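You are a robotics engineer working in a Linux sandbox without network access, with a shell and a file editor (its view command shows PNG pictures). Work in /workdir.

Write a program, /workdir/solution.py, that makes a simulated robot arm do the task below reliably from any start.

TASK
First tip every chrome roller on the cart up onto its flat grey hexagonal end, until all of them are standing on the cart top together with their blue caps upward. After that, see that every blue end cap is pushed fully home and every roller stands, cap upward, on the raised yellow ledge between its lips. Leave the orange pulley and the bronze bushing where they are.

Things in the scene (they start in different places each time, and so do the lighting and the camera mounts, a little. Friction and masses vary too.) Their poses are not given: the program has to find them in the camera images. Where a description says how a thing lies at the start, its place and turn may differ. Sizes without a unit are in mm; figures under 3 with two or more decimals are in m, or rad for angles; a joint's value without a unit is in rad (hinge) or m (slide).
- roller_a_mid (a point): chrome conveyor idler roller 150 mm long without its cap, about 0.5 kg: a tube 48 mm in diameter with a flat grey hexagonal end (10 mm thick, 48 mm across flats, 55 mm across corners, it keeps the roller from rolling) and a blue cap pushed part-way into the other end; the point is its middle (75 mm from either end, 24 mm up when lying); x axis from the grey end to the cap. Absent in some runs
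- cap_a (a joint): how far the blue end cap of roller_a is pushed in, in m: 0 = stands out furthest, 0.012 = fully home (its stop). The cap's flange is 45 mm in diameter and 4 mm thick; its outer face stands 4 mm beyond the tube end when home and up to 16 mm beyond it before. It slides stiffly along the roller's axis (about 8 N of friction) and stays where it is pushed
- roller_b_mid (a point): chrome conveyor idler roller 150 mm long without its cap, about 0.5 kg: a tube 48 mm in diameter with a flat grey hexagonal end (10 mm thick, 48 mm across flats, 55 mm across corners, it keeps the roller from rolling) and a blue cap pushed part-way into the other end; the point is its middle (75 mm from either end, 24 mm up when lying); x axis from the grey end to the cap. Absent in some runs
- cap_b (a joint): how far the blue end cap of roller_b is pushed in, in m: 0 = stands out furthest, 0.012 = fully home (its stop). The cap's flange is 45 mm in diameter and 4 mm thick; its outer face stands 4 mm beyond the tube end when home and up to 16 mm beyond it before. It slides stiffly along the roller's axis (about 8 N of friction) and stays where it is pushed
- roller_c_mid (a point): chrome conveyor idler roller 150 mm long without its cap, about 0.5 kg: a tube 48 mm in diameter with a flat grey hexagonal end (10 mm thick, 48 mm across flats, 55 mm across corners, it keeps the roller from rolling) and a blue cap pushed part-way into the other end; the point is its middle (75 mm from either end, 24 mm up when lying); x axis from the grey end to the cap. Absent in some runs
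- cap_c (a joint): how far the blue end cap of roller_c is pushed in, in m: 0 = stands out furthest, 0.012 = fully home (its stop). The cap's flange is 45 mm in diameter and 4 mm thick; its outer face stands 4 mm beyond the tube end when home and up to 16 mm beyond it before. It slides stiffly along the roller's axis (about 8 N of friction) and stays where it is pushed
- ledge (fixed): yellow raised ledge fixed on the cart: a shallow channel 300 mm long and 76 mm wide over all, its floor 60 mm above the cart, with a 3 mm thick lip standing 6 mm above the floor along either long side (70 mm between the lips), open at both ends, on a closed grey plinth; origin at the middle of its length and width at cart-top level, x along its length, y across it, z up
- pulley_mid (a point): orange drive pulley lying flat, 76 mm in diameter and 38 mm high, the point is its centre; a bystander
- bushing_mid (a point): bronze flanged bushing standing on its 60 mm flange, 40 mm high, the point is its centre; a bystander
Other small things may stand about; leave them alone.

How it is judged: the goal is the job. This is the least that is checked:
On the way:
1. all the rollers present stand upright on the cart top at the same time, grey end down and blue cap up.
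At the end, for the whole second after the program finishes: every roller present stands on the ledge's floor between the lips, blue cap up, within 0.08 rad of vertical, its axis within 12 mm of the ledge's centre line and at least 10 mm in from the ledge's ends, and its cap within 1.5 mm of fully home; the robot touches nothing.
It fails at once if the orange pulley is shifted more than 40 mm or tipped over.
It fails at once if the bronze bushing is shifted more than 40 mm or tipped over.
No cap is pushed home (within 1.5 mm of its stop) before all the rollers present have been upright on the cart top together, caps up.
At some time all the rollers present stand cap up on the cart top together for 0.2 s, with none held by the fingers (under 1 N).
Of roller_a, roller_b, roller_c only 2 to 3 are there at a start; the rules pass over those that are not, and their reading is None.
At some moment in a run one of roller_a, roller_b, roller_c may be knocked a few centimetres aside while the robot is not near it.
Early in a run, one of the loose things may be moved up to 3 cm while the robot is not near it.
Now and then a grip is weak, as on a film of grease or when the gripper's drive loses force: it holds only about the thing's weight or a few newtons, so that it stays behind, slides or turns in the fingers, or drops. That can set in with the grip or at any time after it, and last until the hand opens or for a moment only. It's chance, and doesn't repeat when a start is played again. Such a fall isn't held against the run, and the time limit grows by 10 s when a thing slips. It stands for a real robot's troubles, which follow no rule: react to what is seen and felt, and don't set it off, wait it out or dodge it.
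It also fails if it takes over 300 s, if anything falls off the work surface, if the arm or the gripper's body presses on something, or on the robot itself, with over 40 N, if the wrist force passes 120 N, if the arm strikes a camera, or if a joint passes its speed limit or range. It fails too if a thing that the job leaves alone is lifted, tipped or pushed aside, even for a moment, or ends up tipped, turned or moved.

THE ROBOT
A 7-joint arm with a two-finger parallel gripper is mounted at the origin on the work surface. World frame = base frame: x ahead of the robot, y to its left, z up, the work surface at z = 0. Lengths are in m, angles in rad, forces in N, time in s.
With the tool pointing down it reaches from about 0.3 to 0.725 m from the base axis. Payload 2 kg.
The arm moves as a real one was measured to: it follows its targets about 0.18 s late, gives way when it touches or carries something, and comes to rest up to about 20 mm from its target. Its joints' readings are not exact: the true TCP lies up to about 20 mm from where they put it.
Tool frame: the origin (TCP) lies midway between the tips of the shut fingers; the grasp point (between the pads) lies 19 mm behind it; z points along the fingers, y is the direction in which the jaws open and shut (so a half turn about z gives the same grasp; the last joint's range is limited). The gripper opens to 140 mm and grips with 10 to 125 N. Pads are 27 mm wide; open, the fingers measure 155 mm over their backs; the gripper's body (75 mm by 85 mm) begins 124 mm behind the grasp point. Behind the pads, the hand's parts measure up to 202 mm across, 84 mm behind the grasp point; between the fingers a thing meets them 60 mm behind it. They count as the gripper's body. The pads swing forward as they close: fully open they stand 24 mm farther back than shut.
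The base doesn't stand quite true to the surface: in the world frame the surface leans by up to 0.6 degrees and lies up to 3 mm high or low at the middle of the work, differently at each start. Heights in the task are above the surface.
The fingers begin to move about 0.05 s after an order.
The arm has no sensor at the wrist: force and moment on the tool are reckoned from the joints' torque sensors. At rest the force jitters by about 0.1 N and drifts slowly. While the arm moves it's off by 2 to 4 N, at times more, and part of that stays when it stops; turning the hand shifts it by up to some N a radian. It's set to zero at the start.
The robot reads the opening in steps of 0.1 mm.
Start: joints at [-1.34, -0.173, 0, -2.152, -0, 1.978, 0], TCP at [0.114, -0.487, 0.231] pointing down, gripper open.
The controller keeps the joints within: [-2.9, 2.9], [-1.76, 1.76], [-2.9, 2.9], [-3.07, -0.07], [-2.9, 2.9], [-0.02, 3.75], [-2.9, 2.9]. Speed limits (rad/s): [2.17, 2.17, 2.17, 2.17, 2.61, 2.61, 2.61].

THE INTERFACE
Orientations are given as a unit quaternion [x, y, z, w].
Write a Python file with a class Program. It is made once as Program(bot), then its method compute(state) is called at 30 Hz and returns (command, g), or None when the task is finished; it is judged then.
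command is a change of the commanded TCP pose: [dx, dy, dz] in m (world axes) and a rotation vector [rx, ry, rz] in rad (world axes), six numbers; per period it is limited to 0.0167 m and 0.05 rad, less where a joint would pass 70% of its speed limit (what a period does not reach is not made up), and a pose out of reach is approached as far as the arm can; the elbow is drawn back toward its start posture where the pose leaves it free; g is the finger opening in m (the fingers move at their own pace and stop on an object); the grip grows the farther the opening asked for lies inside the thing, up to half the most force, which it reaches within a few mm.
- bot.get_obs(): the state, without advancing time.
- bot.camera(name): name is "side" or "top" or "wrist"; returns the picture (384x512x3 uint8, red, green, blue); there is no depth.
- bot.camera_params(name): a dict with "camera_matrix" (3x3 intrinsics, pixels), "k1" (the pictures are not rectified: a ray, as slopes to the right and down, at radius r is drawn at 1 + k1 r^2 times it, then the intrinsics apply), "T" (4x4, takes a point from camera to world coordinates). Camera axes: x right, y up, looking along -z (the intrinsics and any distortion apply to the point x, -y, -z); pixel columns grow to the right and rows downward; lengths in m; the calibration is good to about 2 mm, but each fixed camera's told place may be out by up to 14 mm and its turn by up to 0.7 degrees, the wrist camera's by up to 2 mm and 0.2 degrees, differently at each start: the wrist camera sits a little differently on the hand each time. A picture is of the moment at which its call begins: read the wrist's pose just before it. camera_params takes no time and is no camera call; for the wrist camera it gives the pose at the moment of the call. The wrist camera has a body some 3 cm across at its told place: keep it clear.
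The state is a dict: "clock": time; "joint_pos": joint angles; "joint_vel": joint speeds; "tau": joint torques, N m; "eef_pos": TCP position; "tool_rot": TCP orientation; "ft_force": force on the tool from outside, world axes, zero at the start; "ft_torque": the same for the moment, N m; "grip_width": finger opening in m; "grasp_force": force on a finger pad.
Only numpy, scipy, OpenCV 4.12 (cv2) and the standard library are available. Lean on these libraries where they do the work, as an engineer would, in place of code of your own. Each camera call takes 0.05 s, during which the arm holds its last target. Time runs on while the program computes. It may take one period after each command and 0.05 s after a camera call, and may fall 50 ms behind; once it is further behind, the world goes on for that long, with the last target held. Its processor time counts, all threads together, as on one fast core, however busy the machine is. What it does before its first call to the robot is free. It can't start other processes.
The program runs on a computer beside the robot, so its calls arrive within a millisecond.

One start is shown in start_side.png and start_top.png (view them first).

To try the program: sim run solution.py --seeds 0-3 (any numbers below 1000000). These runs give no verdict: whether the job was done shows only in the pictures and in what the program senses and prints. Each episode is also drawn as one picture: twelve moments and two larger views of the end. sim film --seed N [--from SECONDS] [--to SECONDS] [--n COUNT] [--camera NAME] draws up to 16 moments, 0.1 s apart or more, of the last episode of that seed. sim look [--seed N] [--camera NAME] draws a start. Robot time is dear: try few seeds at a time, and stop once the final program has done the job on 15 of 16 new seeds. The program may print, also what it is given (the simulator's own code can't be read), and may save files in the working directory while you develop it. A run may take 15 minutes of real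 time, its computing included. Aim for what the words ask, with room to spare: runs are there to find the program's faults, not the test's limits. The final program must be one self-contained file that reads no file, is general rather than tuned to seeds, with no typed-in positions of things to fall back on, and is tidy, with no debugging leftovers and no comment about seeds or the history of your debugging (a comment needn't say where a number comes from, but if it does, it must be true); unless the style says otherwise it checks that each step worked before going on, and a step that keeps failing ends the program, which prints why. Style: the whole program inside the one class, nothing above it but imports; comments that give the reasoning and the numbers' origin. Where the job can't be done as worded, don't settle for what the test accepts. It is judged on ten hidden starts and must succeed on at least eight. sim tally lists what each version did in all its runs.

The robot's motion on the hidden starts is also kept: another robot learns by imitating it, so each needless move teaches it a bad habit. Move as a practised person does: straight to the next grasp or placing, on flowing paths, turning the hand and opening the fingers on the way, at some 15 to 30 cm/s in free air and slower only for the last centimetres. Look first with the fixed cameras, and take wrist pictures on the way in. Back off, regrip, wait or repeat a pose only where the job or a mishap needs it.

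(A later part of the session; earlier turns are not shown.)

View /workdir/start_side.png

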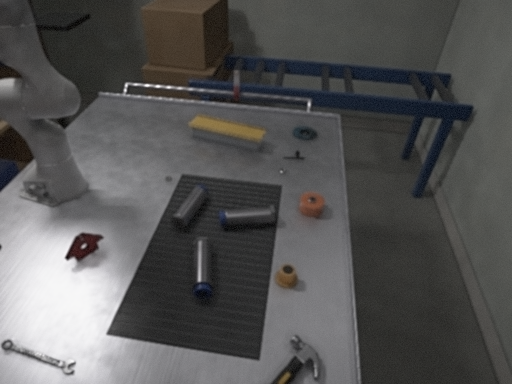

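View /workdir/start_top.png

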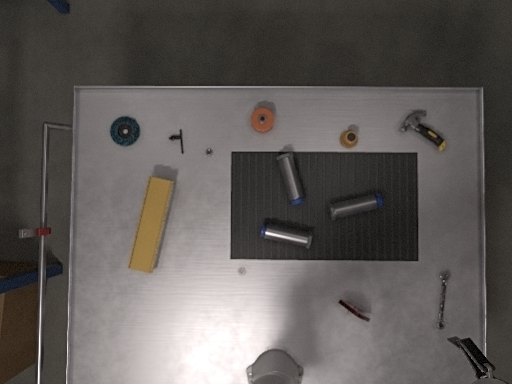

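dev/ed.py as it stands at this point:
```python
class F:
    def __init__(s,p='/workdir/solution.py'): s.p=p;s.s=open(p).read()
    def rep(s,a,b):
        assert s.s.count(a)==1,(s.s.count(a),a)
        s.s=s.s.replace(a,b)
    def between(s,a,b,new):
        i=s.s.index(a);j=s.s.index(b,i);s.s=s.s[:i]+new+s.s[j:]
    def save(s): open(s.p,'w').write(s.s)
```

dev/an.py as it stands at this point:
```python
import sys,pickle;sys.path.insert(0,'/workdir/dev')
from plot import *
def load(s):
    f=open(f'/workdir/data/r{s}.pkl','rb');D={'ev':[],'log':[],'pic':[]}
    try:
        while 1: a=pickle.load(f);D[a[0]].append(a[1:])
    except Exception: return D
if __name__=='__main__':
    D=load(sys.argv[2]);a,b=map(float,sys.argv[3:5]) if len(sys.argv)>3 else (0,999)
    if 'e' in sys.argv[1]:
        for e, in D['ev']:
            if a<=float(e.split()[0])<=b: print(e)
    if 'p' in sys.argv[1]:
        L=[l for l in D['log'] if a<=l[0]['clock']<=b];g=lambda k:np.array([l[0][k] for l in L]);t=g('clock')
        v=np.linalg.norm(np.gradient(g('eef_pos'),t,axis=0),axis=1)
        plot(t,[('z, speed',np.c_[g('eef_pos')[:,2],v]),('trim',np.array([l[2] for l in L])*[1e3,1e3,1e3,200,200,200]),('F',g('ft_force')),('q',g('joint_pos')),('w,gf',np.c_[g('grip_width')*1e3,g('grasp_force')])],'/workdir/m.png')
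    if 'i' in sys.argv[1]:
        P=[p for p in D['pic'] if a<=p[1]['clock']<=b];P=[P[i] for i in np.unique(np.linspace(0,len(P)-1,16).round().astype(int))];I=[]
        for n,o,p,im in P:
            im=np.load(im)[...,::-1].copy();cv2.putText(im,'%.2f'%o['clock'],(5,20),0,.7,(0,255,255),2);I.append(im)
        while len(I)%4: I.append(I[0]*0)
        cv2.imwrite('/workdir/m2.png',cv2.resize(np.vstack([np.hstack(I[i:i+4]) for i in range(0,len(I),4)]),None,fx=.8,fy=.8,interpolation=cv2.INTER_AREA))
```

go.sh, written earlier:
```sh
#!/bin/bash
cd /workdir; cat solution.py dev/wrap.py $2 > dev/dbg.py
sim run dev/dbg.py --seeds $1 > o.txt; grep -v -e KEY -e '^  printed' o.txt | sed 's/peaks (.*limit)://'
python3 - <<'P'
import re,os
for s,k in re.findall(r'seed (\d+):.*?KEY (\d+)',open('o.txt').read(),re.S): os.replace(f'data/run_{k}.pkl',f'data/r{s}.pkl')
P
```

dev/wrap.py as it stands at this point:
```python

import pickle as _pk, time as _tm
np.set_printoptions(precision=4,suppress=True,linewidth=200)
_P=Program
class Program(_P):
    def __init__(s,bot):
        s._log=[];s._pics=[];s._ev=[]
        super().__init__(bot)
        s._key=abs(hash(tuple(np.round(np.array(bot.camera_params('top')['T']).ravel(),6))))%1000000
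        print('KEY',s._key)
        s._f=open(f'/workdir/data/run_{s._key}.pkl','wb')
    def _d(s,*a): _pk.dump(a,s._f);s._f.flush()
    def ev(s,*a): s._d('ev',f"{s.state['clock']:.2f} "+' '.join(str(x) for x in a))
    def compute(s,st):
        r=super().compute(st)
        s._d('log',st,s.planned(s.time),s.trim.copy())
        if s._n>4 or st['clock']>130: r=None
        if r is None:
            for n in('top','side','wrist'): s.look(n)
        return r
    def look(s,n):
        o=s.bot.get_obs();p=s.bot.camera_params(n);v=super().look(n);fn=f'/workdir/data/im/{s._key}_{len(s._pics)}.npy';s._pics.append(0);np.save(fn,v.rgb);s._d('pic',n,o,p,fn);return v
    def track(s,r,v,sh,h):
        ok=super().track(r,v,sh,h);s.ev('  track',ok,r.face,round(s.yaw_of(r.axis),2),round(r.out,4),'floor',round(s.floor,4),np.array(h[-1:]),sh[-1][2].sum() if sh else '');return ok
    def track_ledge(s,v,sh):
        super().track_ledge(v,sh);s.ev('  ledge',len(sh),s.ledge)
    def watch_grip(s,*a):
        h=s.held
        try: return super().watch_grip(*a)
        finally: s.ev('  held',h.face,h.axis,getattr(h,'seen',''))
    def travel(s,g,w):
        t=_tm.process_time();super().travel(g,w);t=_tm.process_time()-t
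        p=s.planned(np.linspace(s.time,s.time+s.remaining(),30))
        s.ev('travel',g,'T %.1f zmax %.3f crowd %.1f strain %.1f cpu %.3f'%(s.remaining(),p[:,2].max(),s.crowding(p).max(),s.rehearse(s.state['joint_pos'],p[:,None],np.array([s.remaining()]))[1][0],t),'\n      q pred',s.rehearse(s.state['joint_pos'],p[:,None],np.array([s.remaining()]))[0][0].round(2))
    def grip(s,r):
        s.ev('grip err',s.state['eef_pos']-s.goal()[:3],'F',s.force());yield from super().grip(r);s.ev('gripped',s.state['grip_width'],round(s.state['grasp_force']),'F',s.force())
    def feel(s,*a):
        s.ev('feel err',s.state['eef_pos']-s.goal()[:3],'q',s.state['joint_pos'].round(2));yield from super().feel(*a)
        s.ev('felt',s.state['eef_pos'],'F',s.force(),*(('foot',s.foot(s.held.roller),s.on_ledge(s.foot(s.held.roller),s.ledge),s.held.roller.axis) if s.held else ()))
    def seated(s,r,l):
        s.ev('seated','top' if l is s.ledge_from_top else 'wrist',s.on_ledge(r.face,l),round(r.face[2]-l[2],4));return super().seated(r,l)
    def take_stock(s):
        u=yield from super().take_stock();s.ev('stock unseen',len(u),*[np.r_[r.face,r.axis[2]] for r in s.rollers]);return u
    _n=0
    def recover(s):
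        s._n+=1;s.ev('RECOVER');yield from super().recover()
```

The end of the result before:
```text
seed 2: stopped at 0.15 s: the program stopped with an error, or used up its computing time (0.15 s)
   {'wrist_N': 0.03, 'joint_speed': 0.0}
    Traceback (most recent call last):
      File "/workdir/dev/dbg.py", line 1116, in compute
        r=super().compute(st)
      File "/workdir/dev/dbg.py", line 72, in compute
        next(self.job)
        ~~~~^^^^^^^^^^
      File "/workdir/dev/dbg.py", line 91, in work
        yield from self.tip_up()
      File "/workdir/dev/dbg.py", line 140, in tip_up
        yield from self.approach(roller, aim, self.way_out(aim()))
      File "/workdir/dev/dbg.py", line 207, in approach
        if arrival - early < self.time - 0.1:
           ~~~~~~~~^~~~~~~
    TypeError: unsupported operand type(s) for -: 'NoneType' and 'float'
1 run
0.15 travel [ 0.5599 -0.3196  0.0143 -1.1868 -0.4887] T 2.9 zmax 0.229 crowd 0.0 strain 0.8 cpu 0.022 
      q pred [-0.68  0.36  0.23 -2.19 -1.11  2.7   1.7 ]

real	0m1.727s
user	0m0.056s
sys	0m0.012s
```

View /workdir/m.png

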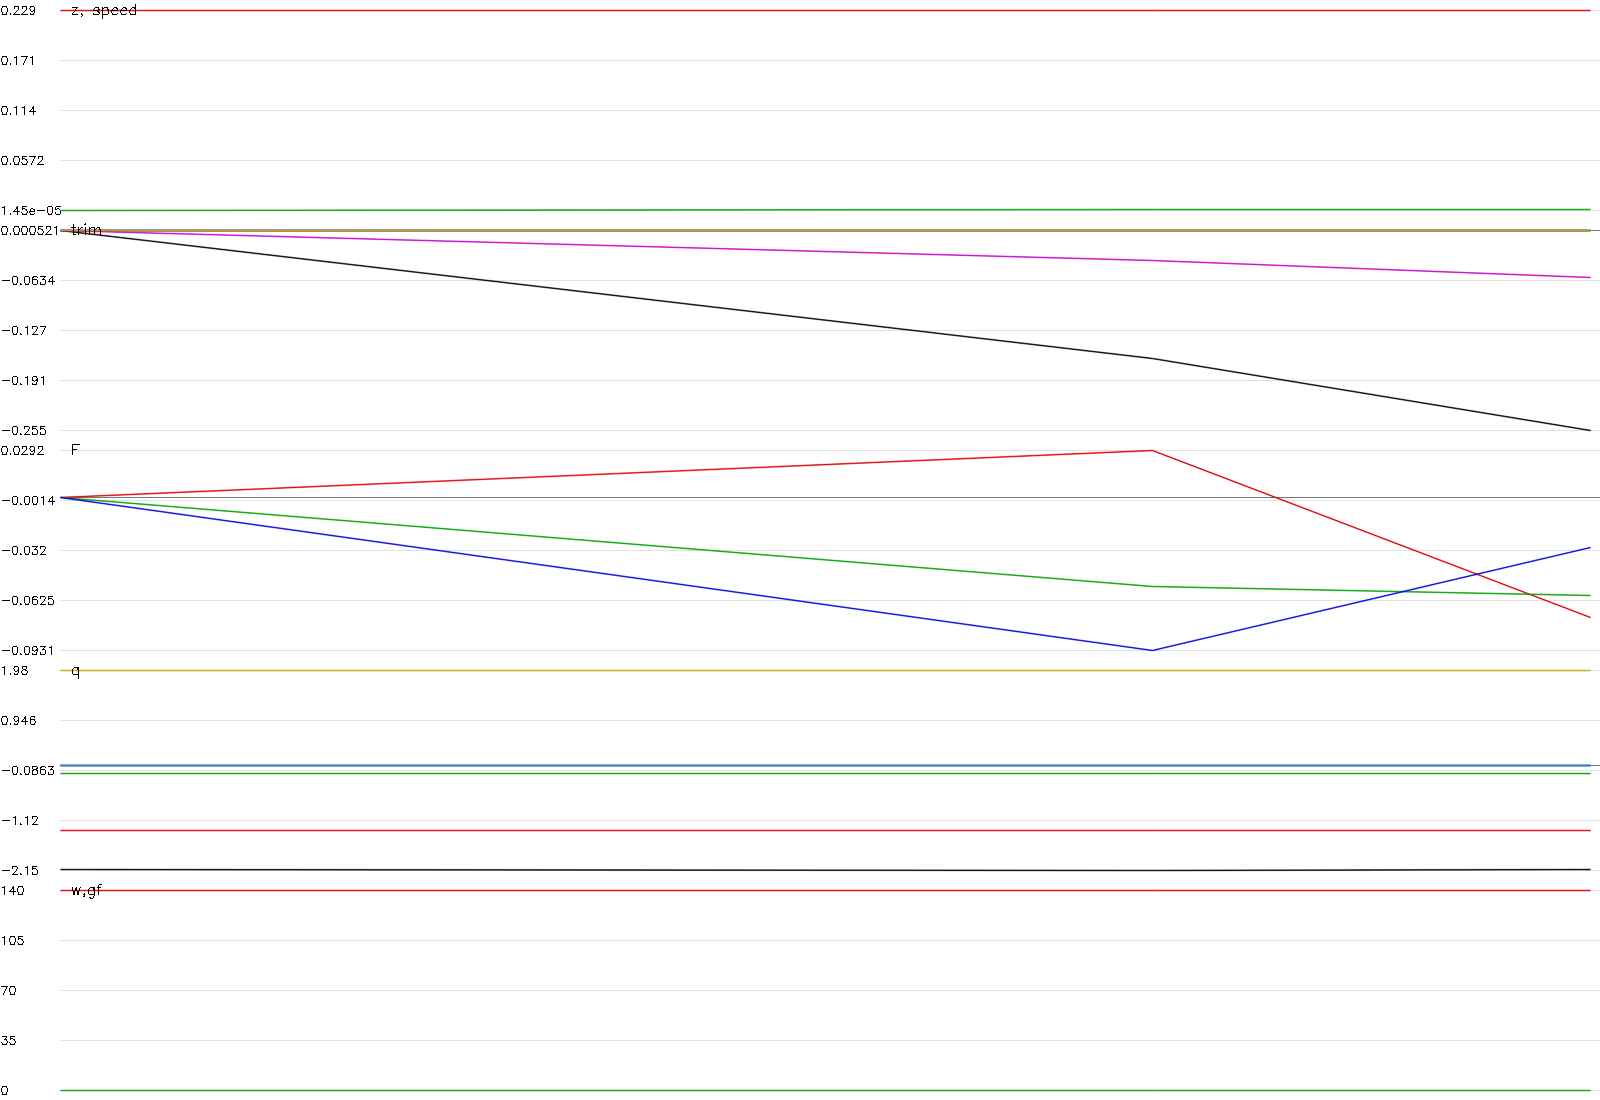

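```bash
cd /workdir; python3 - <<'E'
import sys;sys.path.insert(0,'dev')
from ed import F
f=F('dev/wrap.py')
f.rep("super().travel(g,w);","a=super().travel(g,w);")
f.rep("    def grip(s,r):","        return a\n    def grip(s,r):")
f.rep(",'\\n      q pred',s.rehearse(s.state['joint_pos'],p[:,None],np.array([s.remaining()]))[0][0].round(2))",")")
f.save()
E
time dev/go.sh 2; python3 dev/an.py ep 2 | head -230
```

```text
seed 2: ran (75.03 s)
   {'wrist_N': 24.13, 'joint_speed': 0.64}
    53.1 s: the wrist camera did not find the roller; trying again
    66.8 s: the roller is not seated between the lips; trying again
    Done: 3 rollers stand on the ledge with their caps home
seed 2 drawn, picture: /workdir/pics/film_21_2.png
1 run
0.15 travel [ 0.5599 -0.3196  0.0143 -1.1868 -0.4887] T 2.9 zmax 0.229 crowd 0.0 strain 0.8 cpu 0.022
1.82   track True [ 0.5191 -0.2507  0.0265] 1.95 0.0133 floor 0.0 [] 16
2.13   track True [ 0.5205 -0.2473  0.03  ] 1.94 0.0132 floor 0.0 [0.032] 16
2.42   track True [ 0.5215 -0.2449  0.029 ] 1.95 0.0135 floor 0.0 [0.032] 16
2.67   track True [ 0.5209 -0.2439  0.0284] 1.95 0.0137 floor 0.0 [0.031] 16
2.88   track True [ 0.5202 -0.2434  0.0274] 1.95 0.0139 floor 0.0 [0.029] 16
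3.23 grip err [-0.0038  0.0024  0.0002] F [ 0.4218 -1.2263  0.4924]
3.53 gripped 0.045264 66 F [ 1.7941 -1.9212 -1.1515]
3.83 travel [ 0.5391 -0.3007  0.0928 -2.234   1.0846] T 2.3 zmax 0.102 crowd 0.0 strain 0.8 cpu 0.031
4.17   held [-0.0759 -0.0016 -0.0566] [-0.8841 -0.     -0.4673] 
4.72   held [-0.076  -0.0015 -0.0568] [-0.8841 -0.     -0.4673] 
5.30   held [-0.0762 -0.0012 -0.0575] [-0.8841 -0.     -0.4673] 
5.95   held [-0.0753 -0.0014 -0.0543] [-0.8841 -0.     -0.4673] 
6.13 feel err [-0.0059 -0.0109 -0.0109] q [-1.16  0.64  0.23 -1.73  0.81  1.84  0.84]
7.20 felt [ 0.5343 -0.2989  0.0607] F [-1.9737 -0.995  -0.5642] foot [ 0.5287 -0.308  -0.0116] [ 0.1912 -0.7017] [-0.0157 -0.0256  0.9995]
7.63   track True [ 0.5257 -0.3134  0.1547] 0.0 0.0139 floor 0.0034 [] 16
7.85 stock unseen 0 [ 0.507  -0.3323  0.1694  1.    ] [ 0.5322 -0.0639  0.024   0.    ] [0.5898 0.2184 0.024  0.    ]
7.92 travel [ 0.4862 -0.1468  0.0137 -2.0769 -0.3491] T 2.3 zmax 0.131 crowd 0.0 strain 0.9 cpu 0.022
8.62   track False [ 0.5322 -0.0639  0.024 ] 1.06 0.016 floor 0.0034 [] 
9.00   track False [ 0.5322 -0.0639  0.024 ] 1.06 0.016 floor 0.0034 [] 
9.35   track True [ 0.5254 -0.0847  0.025 ] 1.05 0.012 floor 0.0034 [0.0254] 16
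9.63   track True [ 0.5275 -0.084   0.0266] 1.05 0.0125 floor 0.0034 [0.0284] 16
9.85   track True [ 0.5285 -0.0835  0.0267] 1.05 0.0129 floor 0.0034 [0.0264] 16
10.10   track True [ 0.5285 -0.0824  0.0271] 1.05 0.0129 floor 0.0034 [0.0254] 16
10.75 grip err [-0.003   0.0012 -0.0038] F [ 0.6349 -1.0811 -0.1152]
11.05 gripped 0.04485 64 F [ 0.4673 -3.5466 -3.1511]
11.35 travel [ 0.4946 -0.1017  0.0954 -2.0769  1.2158] T 1.9 zmax 0.101 crowd 0.0 strain 1.1 cpu 0.029
11.88   held [-0.0819  0.     -0.0495] [-0.9376 -0.     -0.3476] 
12.50   held [-0.082  -0.0002 -0.05  ] [-0.9376 -0.     -0.3476] 
13.08   held [-0.0817 -0.0005 -0.0479] [-0.9376 -0.     -0.3476] 
13.27 feel err [-0.0114 -0.0026 -0.0054] q [-0.68  0.35 -0.13 -2.27  1.12  1.79  0.5 ]
14.17 felt [ 0.5003 -0.0973  0.0644] F [ 0.2608 -1.0074 -1.8011] foot [ 0.4942 -0.1095 -0.0059] [ 0.1164 -0.5146] [-0.0217 -0.0361  0.9991]
14.63   track False [ 0.4907 -0.1154  0.1569] 0.0 0.0129 floor 0.0031 [] 
14.85 stock unseen 0 [ 0.522  -0.3204  0.1694  1.    ] [ 0.4907 -0.1154  0.1569  1.    ] [0.5898 0.2184 0.024  0.    ]
14.88 travel [0.5396 0.138  0.0137 1.0123 0.3491] T 4.4 zmax 0.200 crowd 0.0 strain 1.1 cpu 0.023
17.72   track False [0.5898 0.2184 0.024 ] 1.01 0.016 floor 0.0031 [] 
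18.10   track False [0.5898 0.2184 0.024 ] 1.01 0.016 floor 0.0031 [] 
18.42   track True [0.5941 0.2048 0.0267] 0.98 0.0151 floor 0.0031 [0.0271] 16
18.70   track True [0.593  0.2059 0.0263] 0.98 0.015 floor 0.0031 [0.0271] 16
18.92   track True [0.5925 0.2069 0.0271] 0.99 0.0144 floor 0.0031 [0.0291] 12
19.13   track False [0.5925 0.2069 0.0271] 0.99 0.0144 floor 0.0031 [0.0291] 12
19.55 grip err [-0.0036 -0.0028  0.0029] F [-1.4911  0.654  -1.2302]
19.85 gripped 0.044988 64 F [-2.2766  0.6004 -0.9379]
20.15 travel [ 0.5355  0.2427  0.0913  2.0595 -1.2186] T 2.2 zmax 0.101 crowd 0.0 strain 1.0 cpu 0.026
22.25 feel err [ 0.0064 -0.0095 -0.0113] q [-0.39  0.83  0.4  -1.56  0.65  1.68 -2.33]
22.82 felt [0.5384 0.2441 0.0676] F [-1.6001 -3.0723 -0.1661] foot [ 0.5447  0.2336 -0.0008] [ 0.0948 -0.1685] [-0.0022 -0.0146  0.9999]
23.25   track False [0.5443 0.2312 0.1636] 0.0 0.0144 floor 0.0031 [] 
23.55 stock unseen 0 [ 0.522  -0.3204  0.1694  1.    ] [ 0.5086 -0.1062  0.1691  1.    ] [0.5443 0.2312 0.1636 1.    ]
23.55 travel [ 0.5443  0.2312  0.1786 -0.2084  0.    ] T 3.4 zmax 0.227 crowd 0.0 strain 2.5 cpu 0.024
25.75   track True [0.5535 0.237  0.1685] 0.0 0.0144 floor 0.0031 [] 12
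26.13   track True [0.5561 0.2367 0.1658] 0.0 0.0144 floor 0.0031 [] 15
26.45   track True [0.5568 0.2358 0.1647] 0.0 0.0144 floor 0.0031 [] 16
26.73   track True [0.5568 0.2347 0.1648] 0.0 0.0144 floor 0.0031 [] 16
26.98   track True [0.557  0.2338 0.1645] 0.0 0.0144 floor 0.0031 [] 16
27.20   track True [0.557  0.2337 0.1651] 0.0 0.0144 floor 0.0031 [] 16
27.58 feel err [0.0016 0.0017 0.0055] q [ 0.07  0.2   0.35 -1.82 -0.07  2.    0.68]
28.42 felt [0.5617 0.235  0.1609] F [-3.9013 -0.5506 19.4579]
30.88 grip err [-0.0012 -0.0005 -0.0063] F [-0.0985 -0.6224 -0.6809]
31.18 gripped 0.045953999999999995 63 F [-0.1436 -0.9334 -5.2984]
31.68   held [-0.0033 -0.0016 -0.0411] [-0.1428  0.     -0.9898] 
31.68 travel [ 0.5476  0.4036  0.1881 -0.2084  0.1433] T 2.0 zmax 0.260 crowd 0.7 strain 0.9 cpu 0.027
31.90   held [-0.0031 -0.0016 -0.0399] [-0.1428  0.     -0.9898] 
31.90   ledge 1 [ 0.4917  0.405   0.008  -0.2133]
32.25   held [-0.0031 -0.0016 -0.0404] [-0.1428  0.     -0.9898] 
32.25   ledge 2 [ 0.4939  0.4054  0.0059 -0.2168]
32.63   held [-0.0032 -0.0014 -0.0415] [-0.1428  0.     -0.9898] 
32.63   ledge 3 [ 0.4973  0.4068  0.0009 -0.2191]
32.98   held [-0.0026 -0.0015 -0.0397] [-0.1428  0.     -0.9898] 
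32.98   ledge 4 [ 0.4974  0.4076 -0.0008 -0.2211]
33.37   held [-0.0027 -0.0016 -0.04  ] [-0.1428  0.     -0.9898] 
33.37   ledge 5 [ 0.4981  0.4064  0.0018 -0.2237]
33.72   held [-0.0024 -0.0017 -0.0384] [-0.0209  0.     -0.9998] 
33.72   ledge 6 [ 0.4987  0.4059  0.0029 -0.226 ]
35.93 feel err [-0.0015 -0.0011  0.0005] q [ 0.55  0.43  0.06 -1.45 -0.01  1.88  0.84]
36.70 felt [0.5669 0.3923 0.1739] F [-1.9849 -2.3063  0.4557] foot [0.5655 0.3944 0.0584] [0.0677 0.0037] [ 0.0023 -0.0004  1.    ]
37.13   track True [0.56   0.395  0.2148] 0.0 0.004 floor 0.0031 [] 16
37.13 seated wrist [0.0622 0.0031] 0.2119
37.35 stock unseen 0 [ 0.522  -0.3204  0.1694  1.    ] [ 0.5086 -0.1062  0.1691  1.    ] [0.56   0.395  0.2148 1.    ]
37.35 travel [ 0.5086 -0.1062  0.1841 -0.226   0.    ] T 2.6 zmax 0.239 crowd 0.2 strain 0.5 cpu 0.016
38.98   track True [ 0.509  -0.1118  0.1675] 0.0 0.0129 floor 0.0031 [] 16
39.23   track True [ 0.5088 -0.1121  0.1679] 0.0 0.0129 floor 0.0031 [] 13
39.48   track True [ 0.5083 -0.1127  0.1678] 0.0 0.0129 floor 0.0031 [] 13
39.70   track True [ 0.508  -0.1128  0.1672] 0.0 0.0129 floor 0.0031 [] 16
40.22 feel err [-0.005   0.0001  0.0008] q [ 0.06 -0.09 -0.28 -2.18 -0.01  2.09  0.01]
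41.42 felt [ 0.5122 -0.1141  0.1586] F [-4.0002  1.5443 19.435 ]
43.68 grip err [-0.0008 -0.0015 -0.006 ] F [0.4615 0.8117 0.586 ]
43.98 gripped 0.045953999999999995 63 F [ 0.5035  0.1598 -0.6394]
44.52   held [-0.0022 -0.0013 -0.0451] [-0.0042  0.     -1.    ] 
44.52 travel [ 0.4857  0.4076  0.1867 -0.226   0.0042] T 2.5 zmax 0.203 crowd 0.7 strain 0.7 cpu 0.020
44.60   held [-0.0018 -0.0014 -0.0444] [-0.0042  0.     -1.    ] 
44.92   held [-0.0018 -0.0014 -0.0443] [-0.0042  0.     -1.    ] 
45.30   held [-0.0019 -0.0014 -0.0444] [-0.0042  0.     -1.    ] 
45.65   held [-0.0017 -0.0013 -0.0441] [-0.0042  0.     -1.    ] 
46.00   held [-0.0013 -0.0012 -0.0431] [-0.0042  0.     -1.    ] 
46.35   held [-0.001  -0.0013 -0.0426] [-0.0042  0.     -1.    ] 
46.35   ledge 1 [ 0.4974  0.4059  0.0048 -0.2135]
46.70   held [ 0.0002 -0.0013 -0.0383] [-0.1459 -0.     -0.9893] 
46.70   ledge 2 [ 0.4961  0.4104 -0.001  -0.2175]
47.05   held [ 0.0002 -0.0013 -0.0385] [-0.1459 -0.     -0.9893] 
47.05   ledge 3 [ 0.4958  0.4093  0.0026 -0.2201]
48.57 feel err [ 0.0008 -0.0001  0.0032] q [ 0.47  0.36  0.22 -1.56  0.04  1.81  0.89]
49.40 felt [0.4706 0.4083 0.1742] F [-1.4277 -0.8204  1.9789] foot [0.476  0.4076 0.0582] [-0.019  -0.0059] [0.005  0.0056 1.    ]
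49.83   track True [0.4518 0.4161 0.2153] 0.0 0.004 floor 0.0031 [] 16
49.83 seated wrist [-0.0444 -0.003 ] 0.2127
50.13 stock unseen 1 [ 0.5347 -0.3179  0.1691  1.    ] [0.4518 0.4161 0.2153 1.    ] [0.56   0.395  0.2148 1.    ]
50.13 travel [ 0.5347 -0.3179  0.1841 -0.2201  0.    ] T 3.4 zmax 0.235 crowd 0.0 strain 0.7 cpu 0.028
52.60   track False [ 0.5347 -0.3179  0.1691] 0.0 0.0139 floor 0.0031 [] 
52.88   track False [ 0.5347 -0.3179  0.1691] 0.0 0.0139 floor 0.0031 [] 
53.10   track False [ 0.5347 -0.3179  0.1691] 0.0 0.0139 floor 0.0031 [] 
53.10 RECOVER
54.23 seated top [-0.0376 -0.0012] 0.2138
54.23 seated top [0.0724 0.0035] 0.2138
54.32 stock unseen 0 [ 0.5317 -0.3199  0.1691  1.    ] [0.4518 0.4161 0.2153 1.    ] [0.56   0.395  0.2148 1.    ]
54.32 travel [ 0.5317 -0.3199  0.1841 -0.2201  0.    ] T 1.1 zmax 0.318 crowd 0.0 strain 0.2 cpu 0.016
54.48   track True [ 0.531  -0.3193  0.1724] 0.0 0.0139 floor 0.0031 [] 15
54.73   track True [ 0.5309 -0.3195  0.1722] 0.0 0.0139 floor 0.0031 [] 14
54.95   track True [ 0.5311 -0.3198  0.1713] 0.0 0.0139 floor 0.0031 [] 15
55.20   track True [ 0.5314 -0.3193  0.1702] 0.0 0.0139 floor 0.0031 [] 16
55.92 feel err [ 0.0009 -0.0025 -0.0052] q [-0.38  0.24 -0.17 -1.77  0.03  2.   -0.34]
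57.32 felt [ 0.5325 -0.3196  0.1576] F [-3.6388  0.9523 19.7149]
59.12 grip err [-0.0021  0.0017 -0.0057] F [ 0.7865  1.1708 -1.047 ]
59.42 gripped 0.045953999999999995 63 F [ 0.7268  1.0391 -1.0845]
59.95   held [ 0.0012 -0.0014 -0.0463] [-0.0053 -0.     -1.    ] 
59.95 travel [ 0.3867  0.4322  0.1853 -0.2201  0.0053] T 3.5 zmax 0.202 crowd 0.7 strain 0.9 cpu 0.016
60.27   held [ 0.0016 -0.0015 -0.0455] [-0.0053 -0.     -1.    ] 
60.65   held [ 0.0015 -0.0015 -0.0456] [-0.0053 -0.     -1.    ] 
61.00   held [ 0.0016 -0.0015 -0.0453] [-0.0053 -0.     -1.    ] 
61.35   held [ 0.0022 -0.0016 -0.0436] [-0.0053 -0.     -1.    ] 
61.70   held [ 0.0023 -0.0015 -0.0437] [-0.0053 -0.     -1.    ] 
62.05   held [ 0.0025 -0.0014 -0.0436] [-0.0053 -0.     -1.    ] 
62.40   held [ 0.0026 -0.0012 -0.0434] [-0.0053 -0.     -1.    ] 
62.75   held [ 0.0028 -0.0011 -0.0429] [-0.0053 -0.     -1.    ] 
62.75   ledge 1 [ 0.496   0.4062  0.0077 -0.2082]
63.10   held [ 0.0035 -0.001  -0.041 ] [-0.1419  0.     -0.9899] 
63.10   ledge 2 [ 0.4967  0.4124 -0.0009 -0.2087]
63.48   held [ 0.003  -0.0008 -0.0426] [-0.1419  0.     -0.9899] 
63.48   ledge 3 [ 0.4952  0.4123 -0.0014 -0.2156]
65.87 feel err [-0.0008 -0.0011  0.0003] q [ 0.55  0.17  0.26 -1.85  0.08  1.94  0.99]
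66.40 felt [0.3781 0.4356 0.1737] F [-0.14   -0.7766  4.7092] foot [0.3876 0.4346 0.0615] [-0.1099 -0.0012] [-0.0049 -0.0016  1.    ]
66.83   track True [0.3434 0.4438 0.2168] 0.0 0.004 floor 0.0031 [] 16
66.83 seated wrist [-0.155  -0.0017] 0.2182
66.83 RECOVER
67.93 seated top [-0.0373 -0.0014] 0.2138
67.93 seated top [ 0.0422 -0.0014] 0.2138
68.02 stock unseen 0 [0.3612 0.4392 0.2171 1.    ] [0.4518 0.4161 0.2153 1.    ] [0.56   0.395  0.2148 1.    ]
68.02 travel [ 0.3612  0.4392  0.1731 -0.2156  0.    ] T 1.0 zmax 0.248 crowd 0.0 strain 0.2 cpu 0.020
68.12   track True [0.3611 0.4397 0.2125] 0.0 0.004 floor 0.0031 [] 16
68.37   track True [0.3607 0.44   0.2118] 0.0 0.004 floor 0.0031 [] 16
68.58   track True [0.3637 0.4393 0.2138] 0.0 0.004 floor 0.0031 [] 16
68.83   track True [0.3654 0.4392 0.2134] 0.0 0.004 floor 0.0031 [] 16
69.58 grip err [-0.001  -0.0036 -0.0016] F [-1.8991 -0.2712  0.1485]
69.88 gripped 0.04623 62 F [-1.3441 -0.424   0.8405]
70.08   held [ 0.0003 -0.0008 -0.0463] [ 0.0043 -0.     -1.    ] 
70.08 travel [ 0.3875  0.435   0.1813 -0.2156 -0.0043] T 0.7 zmax 0.211 crowd 1.1 strain 0.1 cpu 0.018
70.33   held [ 0.0006 -0.0009 -0.0455] [ 0.0043 -0.     -1.    ] 
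70.33   ledge 0 [ 0.4952  0.4123 -0.0014 -0.2156]
70.68   held [ 0.0005 -0.0008 -0.0461] [ 0.0043 -0.     -1.    ] 
70.68   ledge 1 [ 0.4938  0.409   0.0009 -0.2335]
71.73 feel err [ 0.0007 -0.0004 -0.0027] q [ 0.79  0.11  0.05 -1.94 -0.01  2.05  1.08]
72.37 felt [0.3876 0.4338 0.1688] F [0.971  1.3529 4.1214] foot [0.3887 0.4348 0.0609] [-0.1082  0.0008] [-0.0057 -0.0025  1.    ]
72.80   track True [0.389  0.4349 0.2185] 0.0 0.004 floor 0.0031 [] 16
72.80 seated wrist [-0.108   0.0009] 0.2176
72.93 seated top [-0.0375 -0.0014] 0.2138
72.93 seated top [ 0.0422 -0.0014] 0.2138
73.02 stock unseen 0 [0.389  0.4349 0.2185 1.    ] [0.4518 0.4161 0.2153 1.    ] [0.56   0.395  0.2148 1.    ]

real	2m16.553s
user	0m0.047s
sys	0m0.020s
```

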